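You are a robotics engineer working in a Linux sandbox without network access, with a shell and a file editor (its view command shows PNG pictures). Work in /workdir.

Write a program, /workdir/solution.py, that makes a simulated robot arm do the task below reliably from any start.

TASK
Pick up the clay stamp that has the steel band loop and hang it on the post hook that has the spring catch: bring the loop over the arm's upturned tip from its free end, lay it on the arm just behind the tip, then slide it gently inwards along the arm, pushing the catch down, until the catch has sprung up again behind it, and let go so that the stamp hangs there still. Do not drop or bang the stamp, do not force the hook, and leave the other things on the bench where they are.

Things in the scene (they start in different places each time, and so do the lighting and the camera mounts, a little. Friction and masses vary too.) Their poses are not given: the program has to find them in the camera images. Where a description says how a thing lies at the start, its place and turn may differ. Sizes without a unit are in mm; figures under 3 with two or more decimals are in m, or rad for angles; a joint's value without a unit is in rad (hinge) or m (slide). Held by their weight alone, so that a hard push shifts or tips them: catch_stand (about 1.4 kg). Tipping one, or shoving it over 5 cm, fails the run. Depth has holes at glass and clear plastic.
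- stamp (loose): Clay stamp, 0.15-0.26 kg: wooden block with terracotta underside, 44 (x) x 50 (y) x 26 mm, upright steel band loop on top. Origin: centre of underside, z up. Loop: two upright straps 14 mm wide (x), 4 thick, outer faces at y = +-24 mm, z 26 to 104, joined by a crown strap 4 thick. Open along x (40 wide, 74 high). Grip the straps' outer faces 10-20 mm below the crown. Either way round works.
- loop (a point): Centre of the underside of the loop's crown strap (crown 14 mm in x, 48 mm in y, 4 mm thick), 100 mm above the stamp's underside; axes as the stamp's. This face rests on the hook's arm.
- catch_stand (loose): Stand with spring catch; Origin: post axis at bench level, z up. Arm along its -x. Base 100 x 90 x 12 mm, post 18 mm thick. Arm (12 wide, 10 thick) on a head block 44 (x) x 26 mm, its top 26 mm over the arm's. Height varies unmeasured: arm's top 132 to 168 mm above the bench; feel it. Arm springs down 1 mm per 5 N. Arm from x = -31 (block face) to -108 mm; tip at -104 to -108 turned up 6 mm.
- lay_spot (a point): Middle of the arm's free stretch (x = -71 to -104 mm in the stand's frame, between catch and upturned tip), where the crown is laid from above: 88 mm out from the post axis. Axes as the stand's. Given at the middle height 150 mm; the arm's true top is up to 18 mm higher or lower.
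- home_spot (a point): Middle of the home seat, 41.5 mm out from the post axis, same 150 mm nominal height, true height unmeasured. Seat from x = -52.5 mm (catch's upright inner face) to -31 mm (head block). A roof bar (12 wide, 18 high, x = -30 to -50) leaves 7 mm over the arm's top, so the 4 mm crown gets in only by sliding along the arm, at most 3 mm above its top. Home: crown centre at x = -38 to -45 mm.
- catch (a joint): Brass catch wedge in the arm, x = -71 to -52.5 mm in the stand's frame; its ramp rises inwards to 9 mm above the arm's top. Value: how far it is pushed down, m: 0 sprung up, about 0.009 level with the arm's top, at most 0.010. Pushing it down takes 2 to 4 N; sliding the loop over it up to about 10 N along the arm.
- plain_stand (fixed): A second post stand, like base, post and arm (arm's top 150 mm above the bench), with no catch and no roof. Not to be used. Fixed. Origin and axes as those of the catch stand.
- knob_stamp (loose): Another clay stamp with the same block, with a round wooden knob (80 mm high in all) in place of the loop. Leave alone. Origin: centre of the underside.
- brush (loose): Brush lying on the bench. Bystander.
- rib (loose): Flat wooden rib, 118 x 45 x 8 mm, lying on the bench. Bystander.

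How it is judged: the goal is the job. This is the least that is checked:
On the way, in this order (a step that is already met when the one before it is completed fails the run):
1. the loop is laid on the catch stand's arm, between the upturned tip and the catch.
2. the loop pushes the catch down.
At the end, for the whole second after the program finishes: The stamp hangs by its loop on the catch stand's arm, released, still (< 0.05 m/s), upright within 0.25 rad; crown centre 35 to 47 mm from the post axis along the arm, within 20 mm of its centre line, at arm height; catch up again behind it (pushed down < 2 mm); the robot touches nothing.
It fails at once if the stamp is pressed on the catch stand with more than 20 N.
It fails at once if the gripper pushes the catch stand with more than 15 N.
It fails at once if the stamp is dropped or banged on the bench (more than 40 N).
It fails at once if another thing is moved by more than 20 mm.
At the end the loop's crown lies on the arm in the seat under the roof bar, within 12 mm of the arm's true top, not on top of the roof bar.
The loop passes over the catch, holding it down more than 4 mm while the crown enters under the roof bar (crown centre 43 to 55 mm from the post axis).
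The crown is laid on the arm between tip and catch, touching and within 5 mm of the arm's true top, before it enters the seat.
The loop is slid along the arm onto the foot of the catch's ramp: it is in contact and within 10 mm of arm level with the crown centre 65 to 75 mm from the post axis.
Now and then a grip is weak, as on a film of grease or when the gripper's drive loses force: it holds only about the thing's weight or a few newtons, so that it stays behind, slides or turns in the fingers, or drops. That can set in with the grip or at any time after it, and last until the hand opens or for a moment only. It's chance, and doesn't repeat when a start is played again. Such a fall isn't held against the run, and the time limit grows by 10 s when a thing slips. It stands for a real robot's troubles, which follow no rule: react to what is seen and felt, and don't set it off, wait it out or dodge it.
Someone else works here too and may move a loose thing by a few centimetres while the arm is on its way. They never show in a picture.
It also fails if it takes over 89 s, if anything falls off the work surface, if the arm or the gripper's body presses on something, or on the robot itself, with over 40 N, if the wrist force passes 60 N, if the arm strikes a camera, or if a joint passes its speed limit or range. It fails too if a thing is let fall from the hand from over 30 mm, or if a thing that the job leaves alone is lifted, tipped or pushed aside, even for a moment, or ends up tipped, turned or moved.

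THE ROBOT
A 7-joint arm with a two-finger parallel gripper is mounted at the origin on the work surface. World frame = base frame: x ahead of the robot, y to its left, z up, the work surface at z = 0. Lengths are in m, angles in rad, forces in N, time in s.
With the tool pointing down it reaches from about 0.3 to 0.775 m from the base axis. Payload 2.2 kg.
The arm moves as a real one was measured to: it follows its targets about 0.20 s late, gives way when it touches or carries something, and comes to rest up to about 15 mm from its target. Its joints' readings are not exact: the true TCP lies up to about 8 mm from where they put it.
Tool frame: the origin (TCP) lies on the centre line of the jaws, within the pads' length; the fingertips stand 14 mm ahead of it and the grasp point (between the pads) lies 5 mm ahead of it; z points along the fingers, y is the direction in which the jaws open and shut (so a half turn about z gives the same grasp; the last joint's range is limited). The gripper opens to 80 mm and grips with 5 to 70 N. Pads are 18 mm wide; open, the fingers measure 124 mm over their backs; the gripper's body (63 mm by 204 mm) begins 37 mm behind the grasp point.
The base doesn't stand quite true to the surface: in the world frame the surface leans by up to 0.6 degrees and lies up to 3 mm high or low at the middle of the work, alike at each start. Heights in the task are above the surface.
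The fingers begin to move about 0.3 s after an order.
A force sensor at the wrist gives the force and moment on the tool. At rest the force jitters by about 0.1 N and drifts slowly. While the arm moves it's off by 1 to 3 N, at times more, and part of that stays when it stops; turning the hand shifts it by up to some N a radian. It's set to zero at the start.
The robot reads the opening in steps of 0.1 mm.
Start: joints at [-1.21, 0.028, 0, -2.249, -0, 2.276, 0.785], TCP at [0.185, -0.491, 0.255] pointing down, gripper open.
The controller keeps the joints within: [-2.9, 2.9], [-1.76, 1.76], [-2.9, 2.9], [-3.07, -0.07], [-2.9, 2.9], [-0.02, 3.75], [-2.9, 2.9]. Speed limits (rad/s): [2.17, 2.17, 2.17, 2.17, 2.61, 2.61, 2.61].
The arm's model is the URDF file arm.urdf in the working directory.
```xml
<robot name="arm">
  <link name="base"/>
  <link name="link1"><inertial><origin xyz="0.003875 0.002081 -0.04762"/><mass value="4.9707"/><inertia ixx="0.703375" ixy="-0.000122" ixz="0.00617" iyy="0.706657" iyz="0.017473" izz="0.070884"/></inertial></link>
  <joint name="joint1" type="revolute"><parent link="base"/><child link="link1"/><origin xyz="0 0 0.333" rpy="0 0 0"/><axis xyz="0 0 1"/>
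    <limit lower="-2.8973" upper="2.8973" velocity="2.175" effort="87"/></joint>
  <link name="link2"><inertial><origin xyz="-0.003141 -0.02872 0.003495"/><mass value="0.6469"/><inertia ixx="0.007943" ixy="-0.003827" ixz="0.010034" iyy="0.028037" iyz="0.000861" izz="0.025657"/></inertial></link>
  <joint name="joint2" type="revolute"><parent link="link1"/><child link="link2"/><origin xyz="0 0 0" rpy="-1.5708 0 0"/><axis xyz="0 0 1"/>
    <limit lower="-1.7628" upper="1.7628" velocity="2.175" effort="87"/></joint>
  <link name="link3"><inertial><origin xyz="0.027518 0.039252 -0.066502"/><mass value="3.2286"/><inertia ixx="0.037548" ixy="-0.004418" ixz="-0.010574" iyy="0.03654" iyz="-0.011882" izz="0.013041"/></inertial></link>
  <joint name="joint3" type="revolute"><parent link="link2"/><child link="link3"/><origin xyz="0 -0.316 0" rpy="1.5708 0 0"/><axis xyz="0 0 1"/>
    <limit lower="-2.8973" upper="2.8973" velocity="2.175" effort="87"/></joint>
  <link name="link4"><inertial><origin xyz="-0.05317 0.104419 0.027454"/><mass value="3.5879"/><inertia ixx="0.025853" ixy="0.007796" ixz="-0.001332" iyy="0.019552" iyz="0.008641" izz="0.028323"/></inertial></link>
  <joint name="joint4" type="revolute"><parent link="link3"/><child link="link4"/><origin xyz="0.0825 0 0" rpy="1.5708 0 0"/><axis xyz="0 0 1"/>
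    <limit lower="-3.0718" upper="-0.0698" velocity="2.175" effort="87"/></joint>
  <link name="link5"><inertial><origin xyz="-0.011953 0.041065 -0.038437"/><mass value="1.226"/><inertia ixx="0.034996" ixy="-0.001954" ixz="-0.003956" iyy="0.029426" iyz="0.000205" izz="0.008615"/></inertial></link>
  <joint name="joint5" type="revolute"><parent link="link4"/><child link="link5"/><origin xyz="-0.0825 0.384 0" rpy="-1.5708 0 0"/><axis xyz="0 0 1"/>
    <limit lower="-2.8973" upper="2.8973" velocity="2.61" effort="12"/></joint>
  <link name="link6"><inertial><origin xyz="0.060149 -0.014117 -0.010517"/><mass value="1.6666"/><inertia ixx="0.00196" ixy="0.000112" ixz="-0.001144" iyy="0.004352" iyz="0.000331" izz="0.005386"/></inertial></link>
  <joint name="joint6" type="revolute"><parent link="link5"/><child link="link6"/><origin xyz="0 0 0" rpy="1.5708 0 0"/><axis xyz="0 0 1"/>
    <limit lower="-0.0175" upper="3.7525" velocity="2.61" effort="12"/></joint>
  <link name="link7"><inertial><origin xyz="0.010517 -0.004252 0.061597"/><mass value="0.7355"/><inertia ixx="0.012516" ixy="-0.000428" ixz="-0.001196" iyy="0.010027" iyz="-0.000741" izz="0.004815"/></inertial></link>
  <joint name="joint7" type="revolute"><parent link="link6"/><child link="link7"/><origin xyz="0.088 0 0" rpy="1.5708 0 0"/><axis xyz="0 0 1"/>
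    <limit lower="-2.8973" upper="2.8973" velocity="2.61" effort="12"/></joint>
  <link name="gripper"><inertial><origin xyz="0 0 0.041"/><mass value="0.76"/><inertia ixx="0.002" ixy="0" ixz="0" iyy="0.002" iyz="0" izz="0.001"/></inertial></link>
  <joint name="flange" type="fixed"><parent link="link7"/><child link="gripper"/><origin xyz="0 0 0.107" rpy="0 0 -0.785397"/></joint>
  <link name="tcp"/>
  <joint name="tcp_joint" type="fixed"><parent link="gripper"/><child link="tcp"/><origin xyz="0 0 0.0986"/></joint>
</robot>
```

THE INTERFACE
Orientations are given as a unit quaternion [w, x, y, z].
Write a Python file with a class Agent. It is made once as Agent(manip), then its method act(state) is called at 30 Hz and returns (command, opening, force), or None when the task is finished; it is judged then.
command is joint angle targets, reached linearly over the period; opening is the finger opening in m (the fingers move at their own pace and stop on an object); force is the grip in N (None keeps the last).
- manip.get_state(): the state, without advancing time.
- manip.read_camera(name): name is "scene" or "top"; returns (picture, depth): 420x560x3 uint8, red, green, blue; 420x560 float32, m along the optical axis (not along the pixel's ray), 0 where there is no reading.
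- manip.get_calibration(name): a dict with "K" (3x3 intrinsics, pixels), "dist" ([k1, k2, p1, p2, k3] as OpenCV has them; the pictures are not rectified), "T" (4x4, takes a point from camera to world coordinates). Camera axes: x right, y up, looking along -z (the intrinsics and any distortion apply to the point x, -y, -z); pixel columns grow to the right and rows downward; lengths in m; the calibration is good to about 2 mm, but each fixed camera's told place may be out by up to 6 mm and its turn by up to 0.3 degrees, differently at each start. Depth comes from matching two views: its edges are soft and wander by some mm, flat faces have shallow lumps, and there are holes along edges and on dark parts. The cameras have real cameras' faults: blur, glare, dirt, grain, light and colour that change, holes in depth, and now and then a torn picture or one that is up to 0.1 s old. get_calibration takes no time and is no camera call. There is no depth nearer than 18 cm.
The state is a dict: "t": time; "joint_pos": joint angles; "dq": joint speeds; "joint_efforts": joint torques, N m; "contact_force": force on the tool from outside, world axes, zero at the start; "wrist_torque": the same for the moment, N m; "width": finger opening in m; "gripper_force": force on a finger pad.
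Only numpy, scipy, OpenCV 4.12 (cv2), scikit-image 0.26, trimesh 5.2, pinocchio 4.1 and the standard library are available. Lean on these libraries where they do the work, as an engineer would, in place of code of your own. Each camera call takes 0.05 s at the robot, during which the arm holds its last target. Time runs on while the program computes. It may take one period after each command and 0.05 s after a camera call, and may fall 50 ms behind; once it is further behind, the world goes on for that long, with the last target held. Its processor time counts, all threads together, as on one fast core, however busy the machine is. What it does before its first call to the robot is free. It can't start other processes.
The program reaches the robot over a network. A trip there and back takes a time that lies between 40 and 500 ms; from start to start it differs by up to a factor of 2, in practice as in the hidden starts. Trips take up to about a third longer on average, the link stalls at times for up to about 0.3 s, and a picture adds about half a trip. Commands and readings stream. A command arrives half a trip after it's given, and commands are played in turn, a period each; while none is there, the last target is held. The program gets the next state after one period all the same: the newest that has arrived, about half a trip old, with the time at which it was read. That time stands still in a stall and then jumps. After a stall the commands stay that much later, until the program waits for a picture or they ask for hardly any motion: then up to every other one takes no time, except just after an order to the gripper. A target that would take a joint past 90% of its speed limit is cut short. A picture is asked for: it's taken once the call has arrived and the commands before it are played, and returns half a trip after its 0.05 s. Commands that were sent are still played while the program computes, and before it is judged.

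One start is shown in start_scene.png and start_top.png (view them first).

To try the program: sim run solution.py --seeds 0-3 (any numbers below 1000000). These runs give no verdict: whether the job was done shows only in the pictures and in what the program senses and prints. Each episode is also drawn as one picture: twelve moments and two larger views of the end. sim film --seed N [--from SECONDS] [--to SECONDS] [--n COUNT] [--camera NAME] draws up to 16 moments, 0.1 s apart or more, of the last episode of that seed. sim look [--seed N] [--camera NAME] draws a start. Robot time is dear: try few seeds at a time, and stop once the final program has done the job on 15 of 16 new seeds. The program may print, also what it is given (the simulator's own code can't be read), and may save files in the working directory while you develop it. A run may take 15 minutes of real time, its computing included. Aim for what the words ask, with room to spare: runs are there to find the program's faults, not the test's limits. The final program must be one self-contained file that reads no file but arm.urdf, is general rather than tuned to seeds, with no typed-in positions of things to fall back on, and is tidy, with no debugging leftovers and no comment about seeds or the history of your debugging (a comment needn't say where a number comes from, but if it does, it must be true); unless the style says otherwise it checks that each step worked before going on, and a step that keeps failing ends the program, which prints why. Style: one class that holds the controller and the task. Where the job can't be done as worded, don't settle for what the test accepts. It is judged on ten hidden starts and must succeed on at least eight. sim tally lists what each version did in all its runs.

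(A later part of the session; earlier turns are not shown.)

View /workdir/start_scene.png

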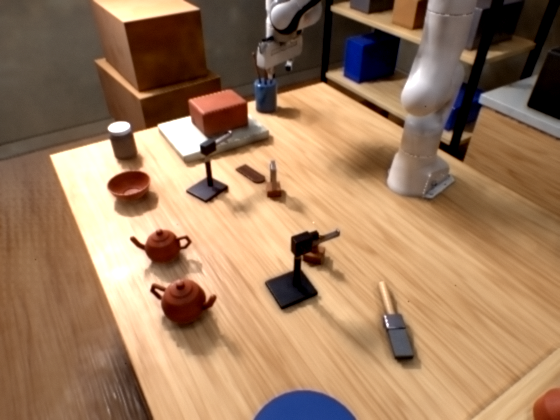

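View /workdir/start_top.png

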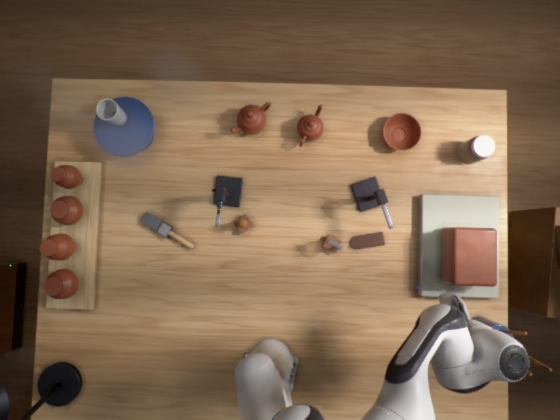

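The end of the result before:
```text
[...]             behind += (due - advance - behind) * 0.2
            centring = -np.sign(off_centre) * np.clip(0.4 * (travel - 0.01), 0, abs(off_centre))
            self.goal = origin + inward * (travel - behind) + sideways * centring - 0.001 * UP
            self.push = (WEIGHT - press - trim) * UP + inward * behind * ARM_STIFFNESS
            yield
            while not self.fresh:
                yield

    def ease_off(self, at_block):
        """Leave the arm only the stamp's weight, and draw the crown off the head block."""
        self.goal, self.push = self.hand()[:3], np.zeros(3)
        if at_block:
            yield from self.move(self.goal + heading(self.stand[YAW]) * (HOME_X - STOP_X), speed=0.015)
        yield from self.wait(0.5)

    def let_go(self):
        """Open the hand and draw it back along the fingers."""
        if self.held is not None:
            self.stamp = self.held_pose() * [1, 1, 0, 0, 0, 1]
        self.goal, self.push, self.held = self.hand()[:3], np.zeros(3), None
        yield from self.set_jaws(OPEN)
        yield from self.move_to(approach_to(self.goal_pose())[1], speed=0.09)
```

```bash
cd /workdir; ls pics | grep -E "_(20[0-9]|21[0-5])\.png"; python3 -c "
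import cv2,glob
print(cv2.imread(glob.glob('pics/film_*_208.png')[0]).shape)"; sim tally | tail -30
```

View /workdir/pics/film_53_210.png

```text
film_45_200.png
film_45_201.png
film_45_202.png
film_45_203.png
film_45_204.png
film_45_205.png
film_45_206.png
film_45_207.png
film_53_208.png
film_53_209.png
film_53_210.png
film_53_211.png
film_53_212.png
film_53_213.png
film_53_214.png
film_53_215.png
(1125, 1200, 3)
version 1, grab.py: 4 runs, on seeds 0-3; peak wrist force 0 N, highest fall 0 mm, largest shift of a thing to be left alone 0 mm
version 2, exp1.py: 1 runs, on seeds 0; peak wrist force 13 N, highest fall 0 mm, largest shift of a thing to be left alone 0 mm
version 3, dbg.py: 2 runs, on seeds 0-1; peak wrist force 6 N, highest fall 0 mm, largest shift of a thing to be left alone 0 mm
version 4, dbg.py: 8 runs, on seeds 2-9; peak wrist force 15 N, highest fall 0 mm, largest shift of a thing to be left alone 0 mm
version 5, dbg.py: 6 runs, on seeds 2,8,25,31-32,38; peak wrist force 6 N, highest fall 0 mm, largest shift of a thing to be left alone 0 mm
version 6, dbg.py: 4 runs, on seeds 2,8,38-39; peak wrist force 6 N, highest fall 0 mm, largest shift of a thing to be left alone 0 mm
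version 7, dbg.py: 4 runs, on seeds 11,13,20,28; peak wrist force 6 N, highest fall 67 mm, largest shift of a thing to be left alone 0 mm
version 8, dbg.py: 8 runs, on seeds 38,100-106; peak wrist force 7 N, highest fall 0 mm, largest shift of a thing to be left alone 0 mm
version 9, solution.py as it stands: 16 runs, on seeds 200-215; peak wrist force 6 N, highest fall 0 mm, largest shift of a thing to be left alone 0 mm
```

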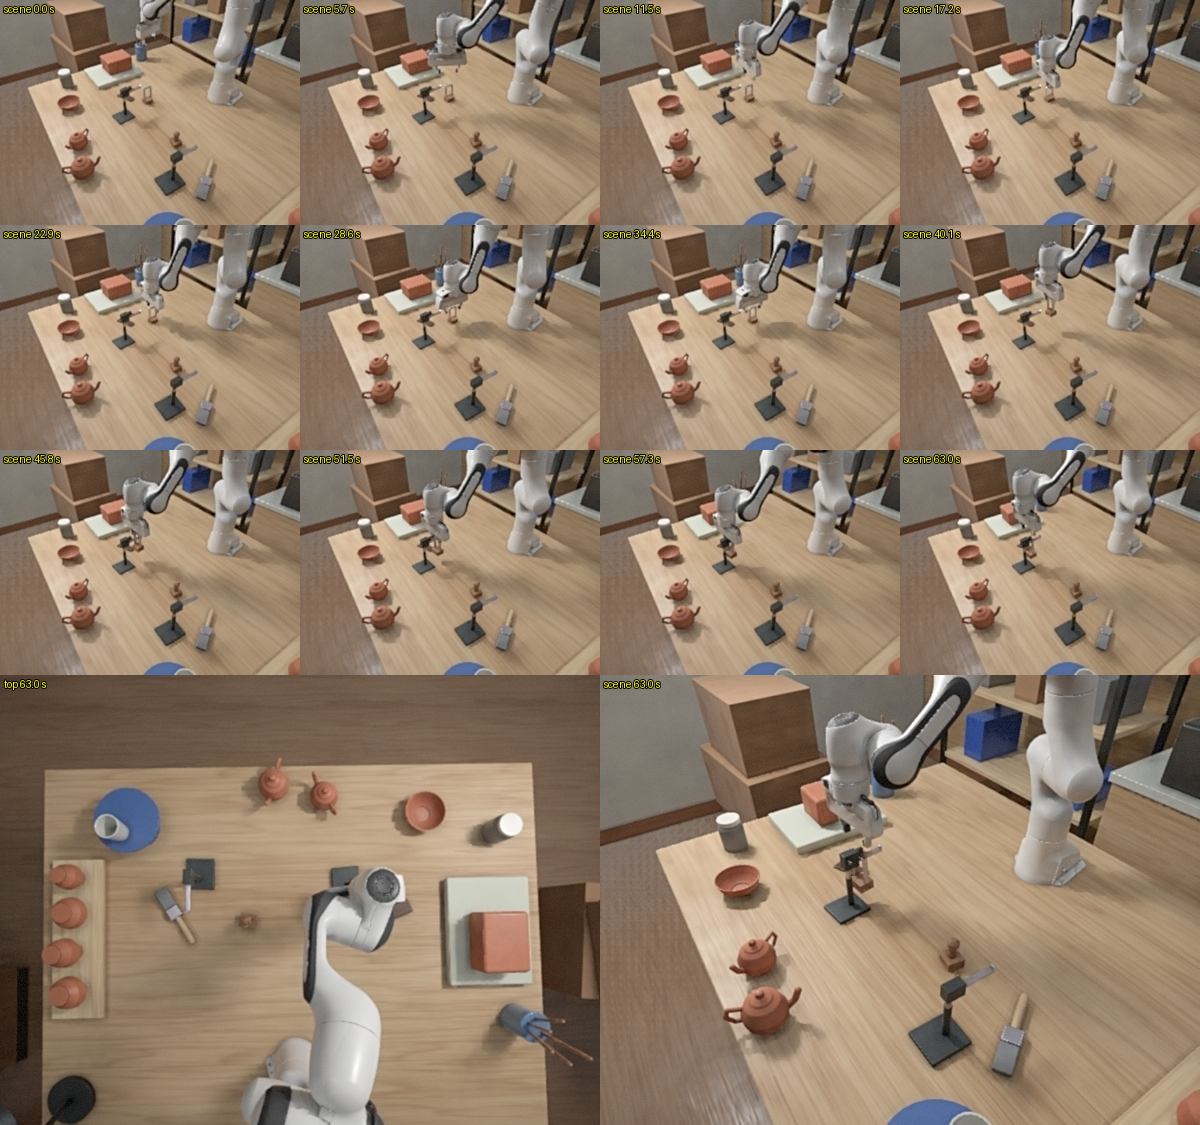

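```bash
cd /workdir; python3 -c "
import cv2,glob,numpy as np
for k,base in enumerate((200,204,208,212)):
    t=[]
    for s in range(base,base+4):
        im=cv2.imread(glob.glob(f'pics/film_*_{s}.png')[0])[735:1085,720:1150]
        im=cv2.resize(im,None,fx=2,fy=2,interpolation=cv2.INTER_CUBIC)
        cv2.putText(im,str(s),(8,30),0,1,(0,255,255),2); t.append(im)
    cv2.imwrite(f'pics/end_{k}.png',np.vstack([np.hstack(t[:2]),np.hstack(t[2:])]))
"; cat final1.txt | grep -v drawn
```

View /workdir/pics/end_0.png

View /workdir/pics/end_1.png

View /workdir/pics/end_2.png

View /workdir/pics/end_3.png

```text
seed 200: ran (46.09 s, 3.11 s of it while the program computed)
  peaks (forces smoothed over 0.04 s; joint_speed as a share of its limit): {'wrist_N': 6.13, 'joint_speed': 0.65}
  printed:
     33.6 s  laid on the arm, -2.9 mm from the height seen
     39.6 s  met the head block at x = -41.2 mm with 2.9 N
     43.6 s  the stamp hangs at x = -41.3 mm, y = -1.9 mm
     43.6 s  done: the stamp hangs in the seat behind the catch
seed 201: ran (44.3 s, 2.78 s of it while the program computed)
  peaks (forces smoothed over 0.04 s; joint_speed as a share of its limit): {'wrist_N': 5.96, 'joint_speed': 0.66}
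  printed:
     32.0 s  laid on the arm, -2.2 mm from the height seen
     38.1 s  met the head block at x = -40.2 mm with 2.8 N
     41.9 s  the stamp hangs at x = -40.4 mm, y = 0.4 mm
     41.9 s  done: the stamp hangs in the seat behind the catch
seed 202: ran (54.3 s, 2.96 s of it while the program computed)
  peaks (forces smoothed over 0.04 s; joint_speed as a share of its limit): {'wrist_N': 5.74, 'joint_speed': 0.67}
  printed:
     20.6 s  the grip weakened: the stamp is set back
     41.7 s  laid on the arm, -1.6 mm from the height seen
     47.9 s  met the head block at x = -40.1 mm with 3.2 N
     51.7 s  the stamp hangs at x = -40.2 mm, y = -0.7 mm
     51.7 s  done: the stamp hangs in the seat behind the catch
seed 203: ran (48.74 s, 3.14 s of it while the program computed)
  peaks (forces smoothed over 0.04 s; joint_speed as a share of its limit): {'wrist_N': 5.78, 'joint_speed': 0.67}; upsets: ['stamp was moved 23 mm at 9.8 s']
  printed:
     11.4 s  the stamp has been moved
     35.9 s  laid on the arm, +0.4 mm from the height seen
     42.4 s  met the head block at x = -39.8 mm with 2.6 N
     46.2 s  the stamp hangs at x = -40.5 mm, y = -0.3 mm
     46.2 s  done: the stamp hangs in the seat behind the catch
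seed 204: ran (58.93 s, 2.96 s of it while the program computed)
  peaks (forces smoothed over 0.04 s; joint_speed as a share of its limit): {'wrist_N': 5.42, 'joint_speed': 0.66}
  printed:
     12.9 s  no room to grip upright: moving the stamp 60 mm
     45.3 s  laid on the arm, -0.7 mm from the height seen
     52.6 s  met the head block at x = -34.6 mm with 3.0 N
     56.5 s  the stamp hangs at x = -39.1 mm, y = 0.6 mm
     56.5 s  done: the stamp hangs in the seat behind the catch
seed 205: ran (48.37 s, 2.77 s of it while the program computed)
  peaks (forces smoothed over 0.04 s; joint_speed as a share of its limit): {'wrist_N': 5.89, 'joint_speed': 0.58}; upsets: ['stamp was moved 21 mm at 6.1 s']
  printed:
      7.0 s  the stamp has been moved
     35.6 s  laid on the arm, -1.4 mm from the height seen
     41.9 s  met the head block at x = -40.4 mm with 3.0 N
     45.7 s  the stamp hangs at x = -40.3 mm, y = -0.1 mm
     45.7 s  done: the stamp hangs in the seat behind the catch
seed 206: ran (47.48 s, 3.17 s of it while the program computed)
  peaks (forces smoothed over 0.04 s; joint_speed as a share of its limit): {'wrist_N': 5.71, 'joint_speed': 0.66}; upsets: ['stamp was moved 22 mm at 8.7 s']
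  printed:
      9.8 s  the stamp has been moved
     35.4 s  laid on the arm, -2.8 mm from the height seen
     41.3 s  met the head block at x = -41.6 mm with 2.6 N
     45.1 s  the stamp hangs at x = -39.0 mm, y = -0.6 mm
     45.1 s  done: the stamp hangs in the seat behind the catch
seed 207: ran (47.34 s, 2.7 s of it while the program computed)
  peaks (forces smoothed over 0.04 s; joint_speed as a share of its limit): {'wrist_N': 6.13, 'joint_speed': 0.62}; upsets: ['stamp was moved 16 mm at 4.6 s']
  printed:
      6.0 s  the stamp has been moved
     34.9 s  laid on the arm, -0.9 mm from the height seen
     41.0 s  met the head block at x = -41.2 mm with 3.0 N
     44.8 s  the stamp hangs at x = -40.1 mm, y = 3.5 mm
     44.8 s  done: the stamp hangs in the seat behind the catch
8 run
```

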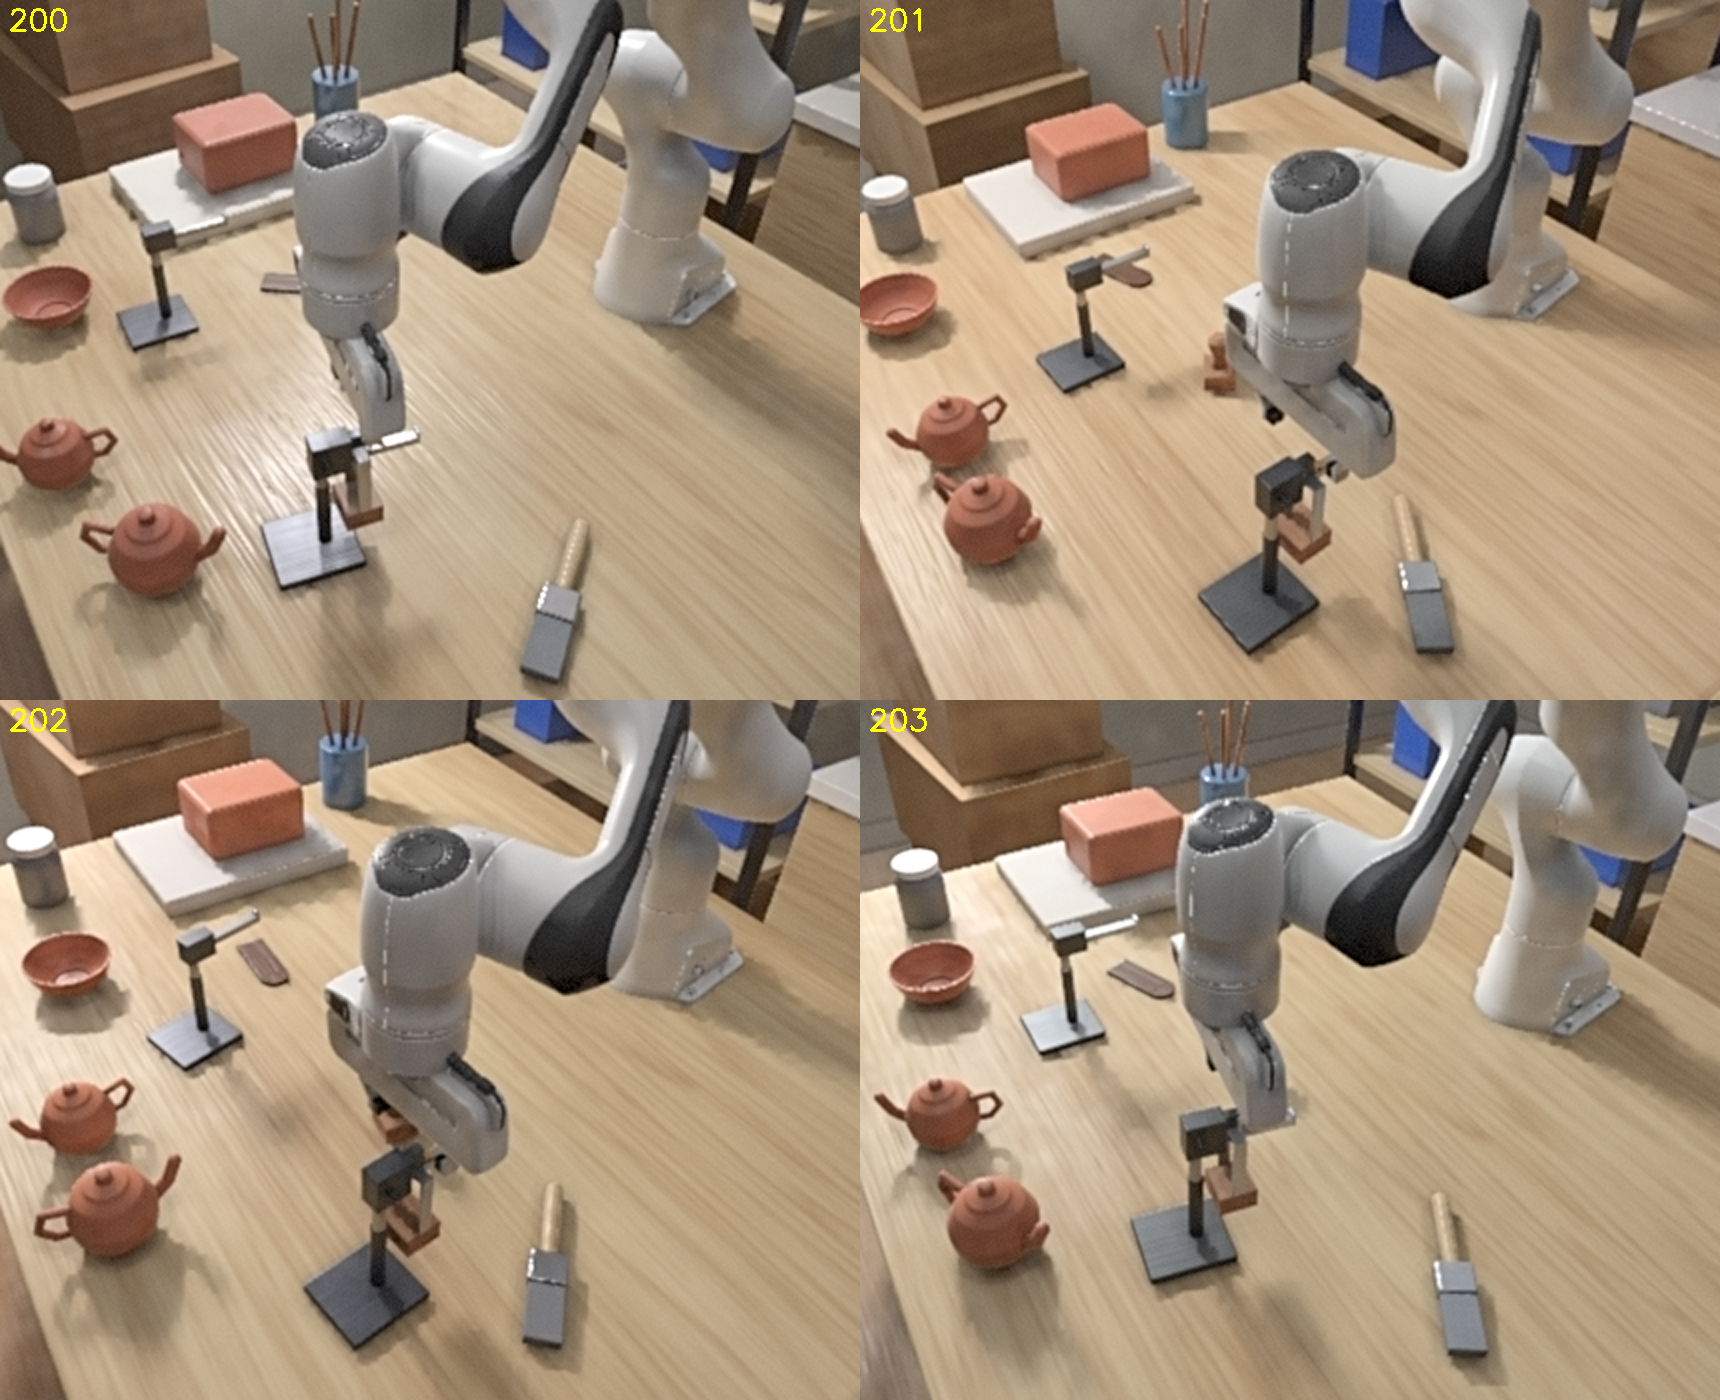

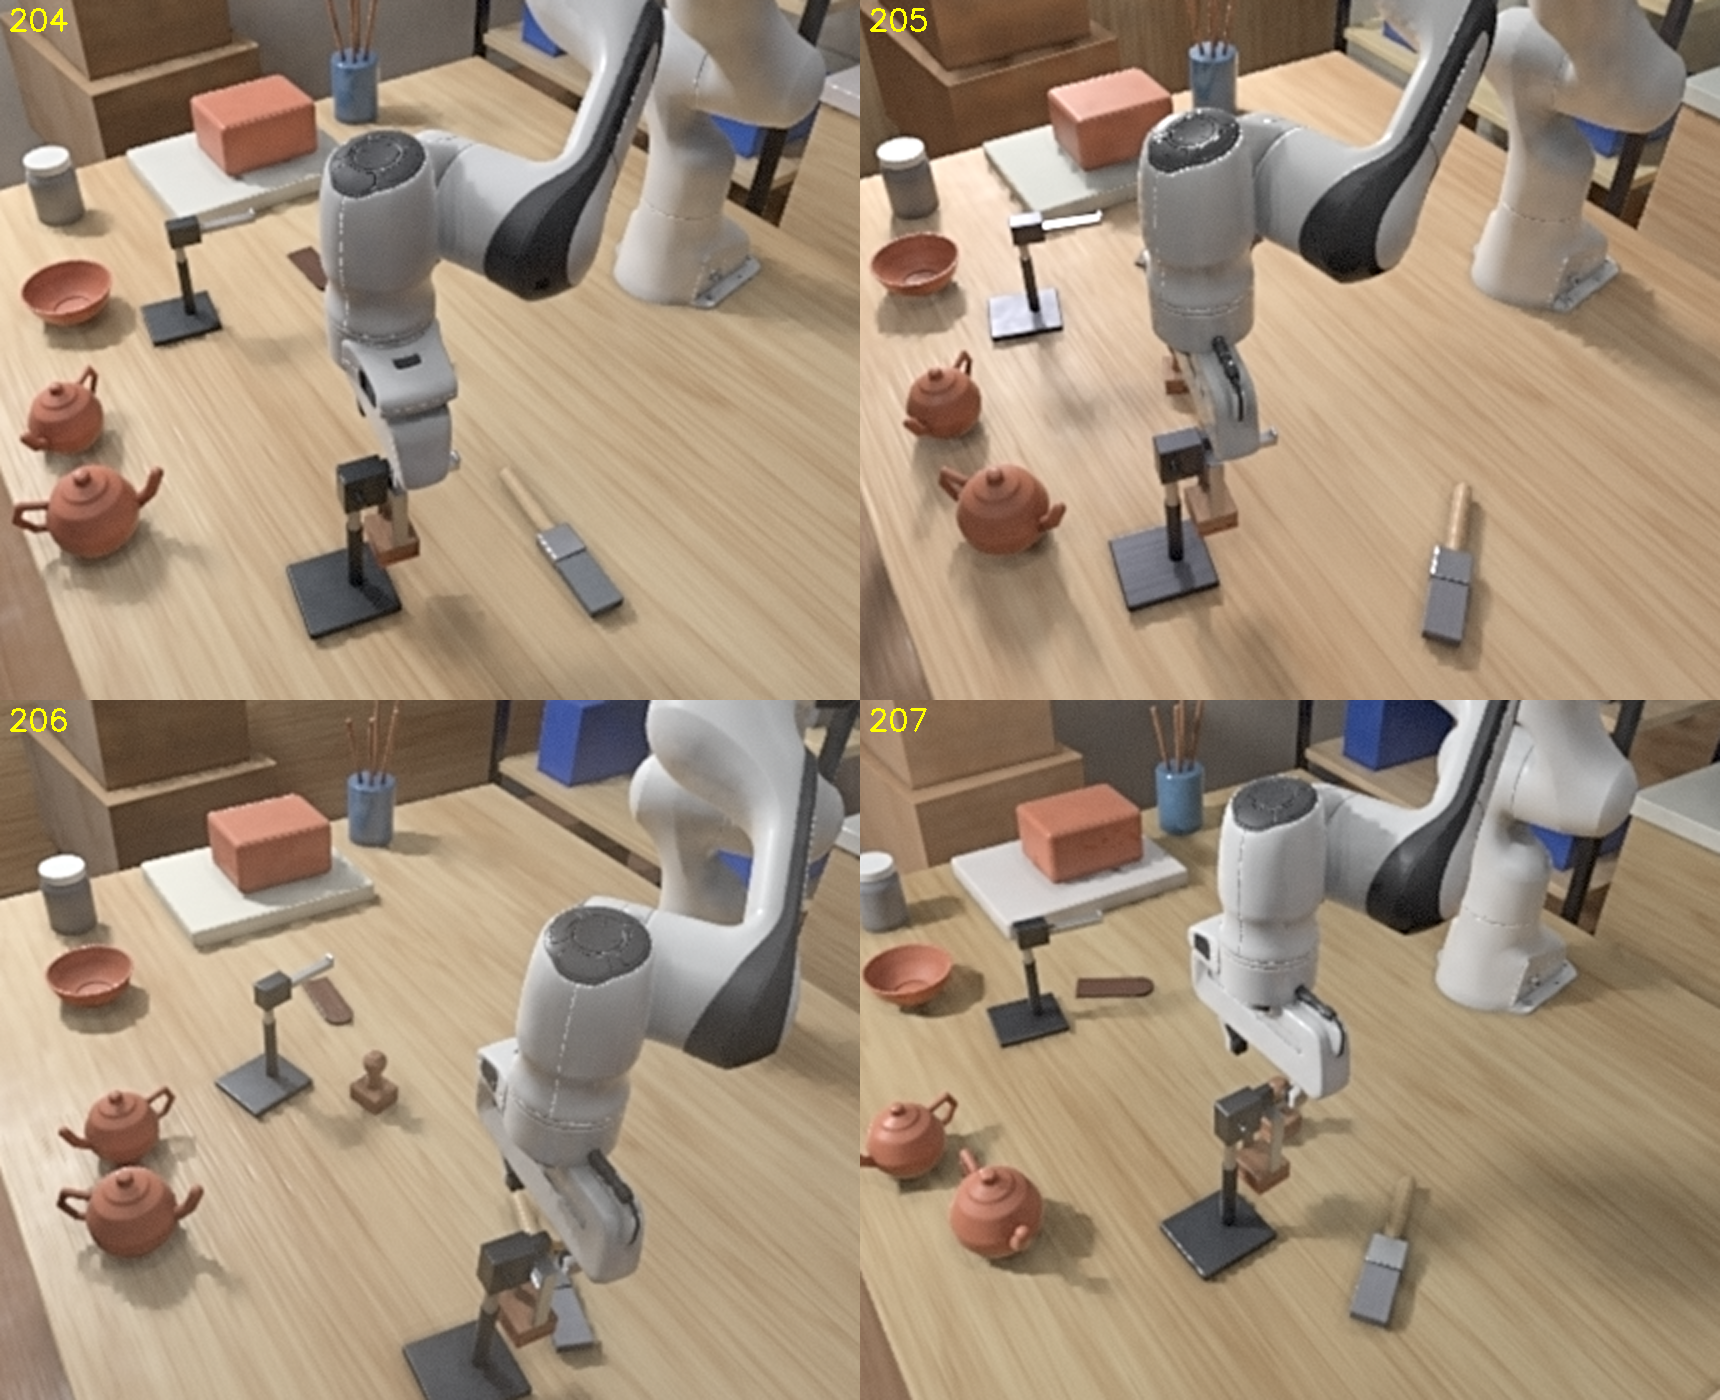

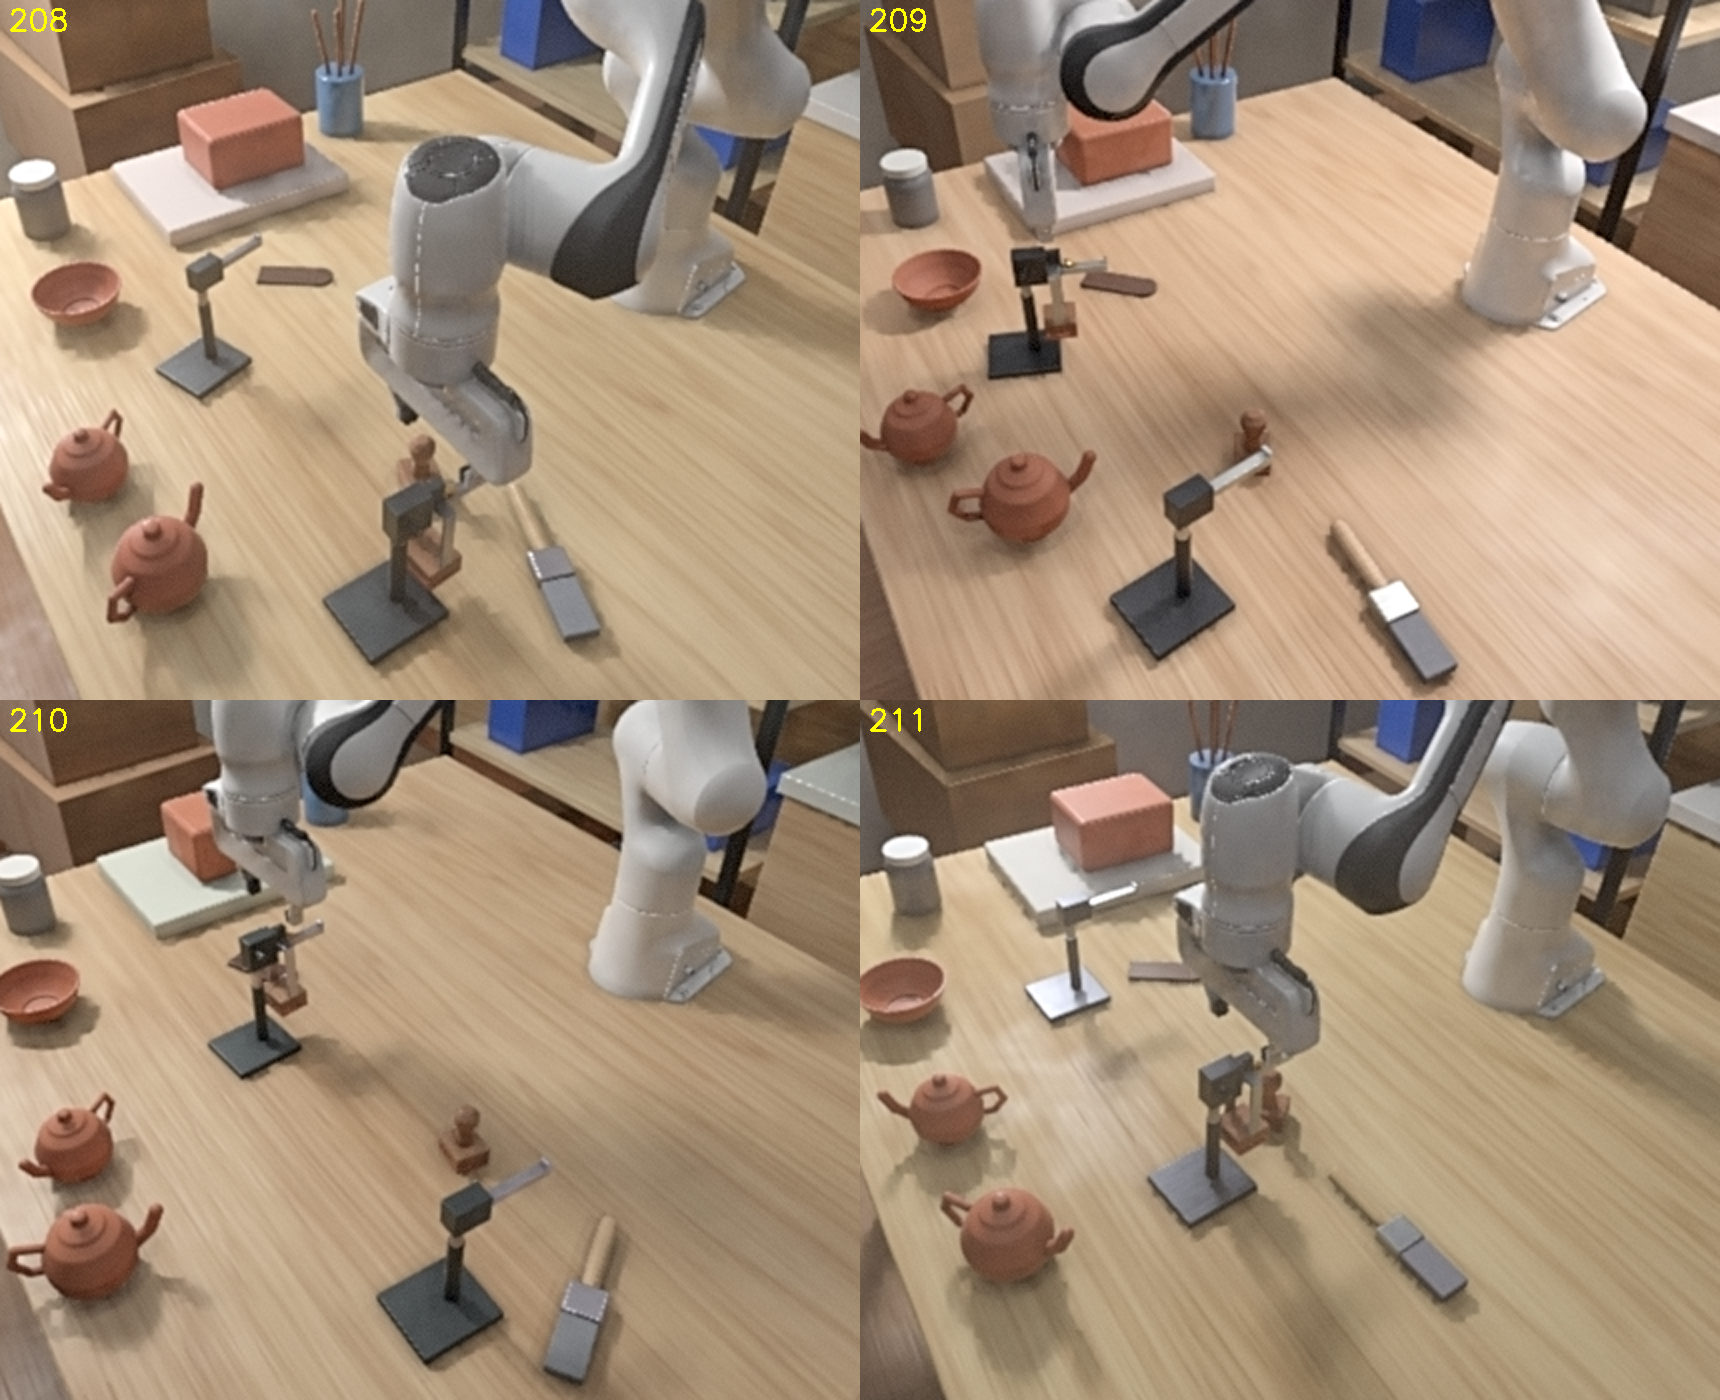

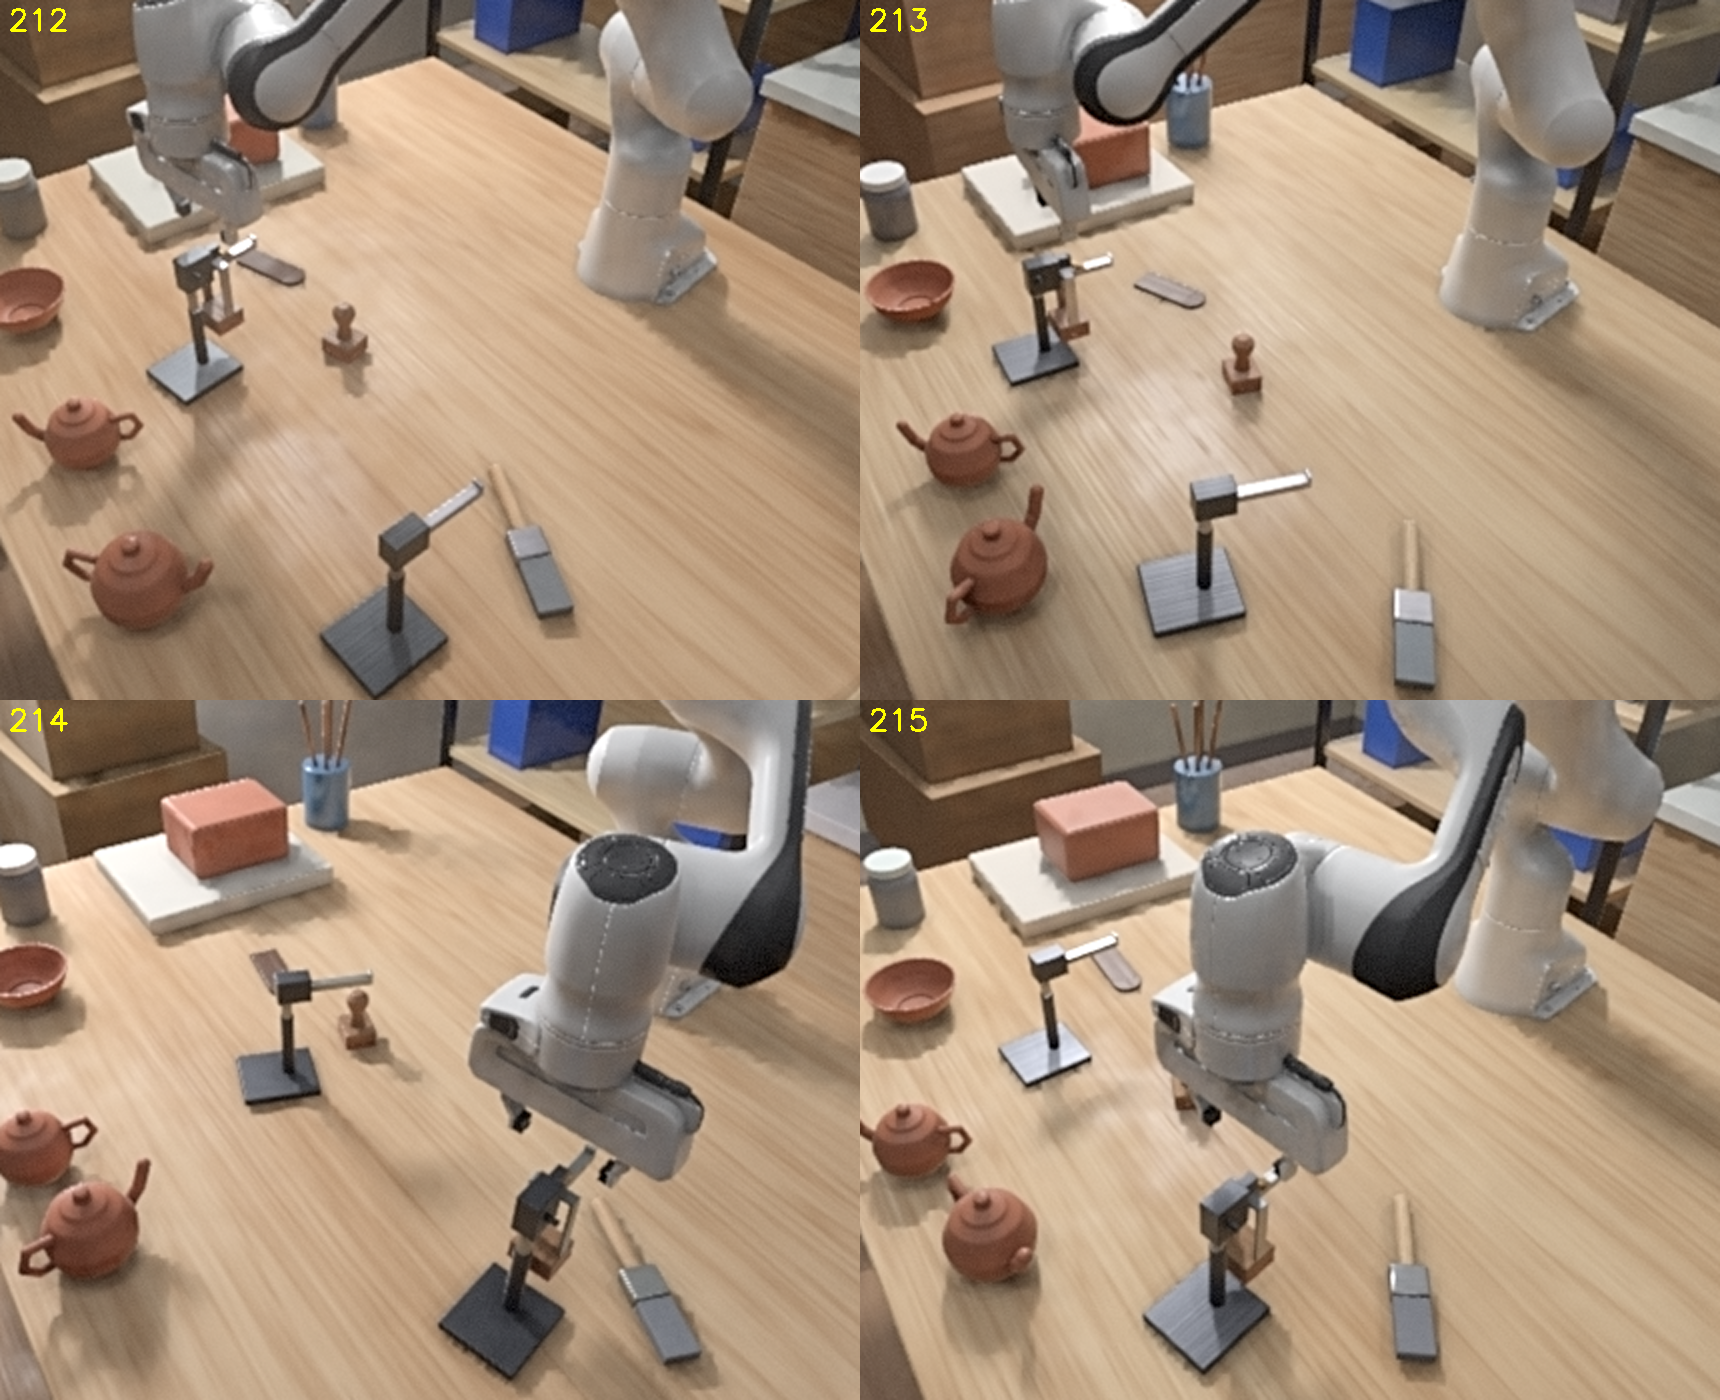

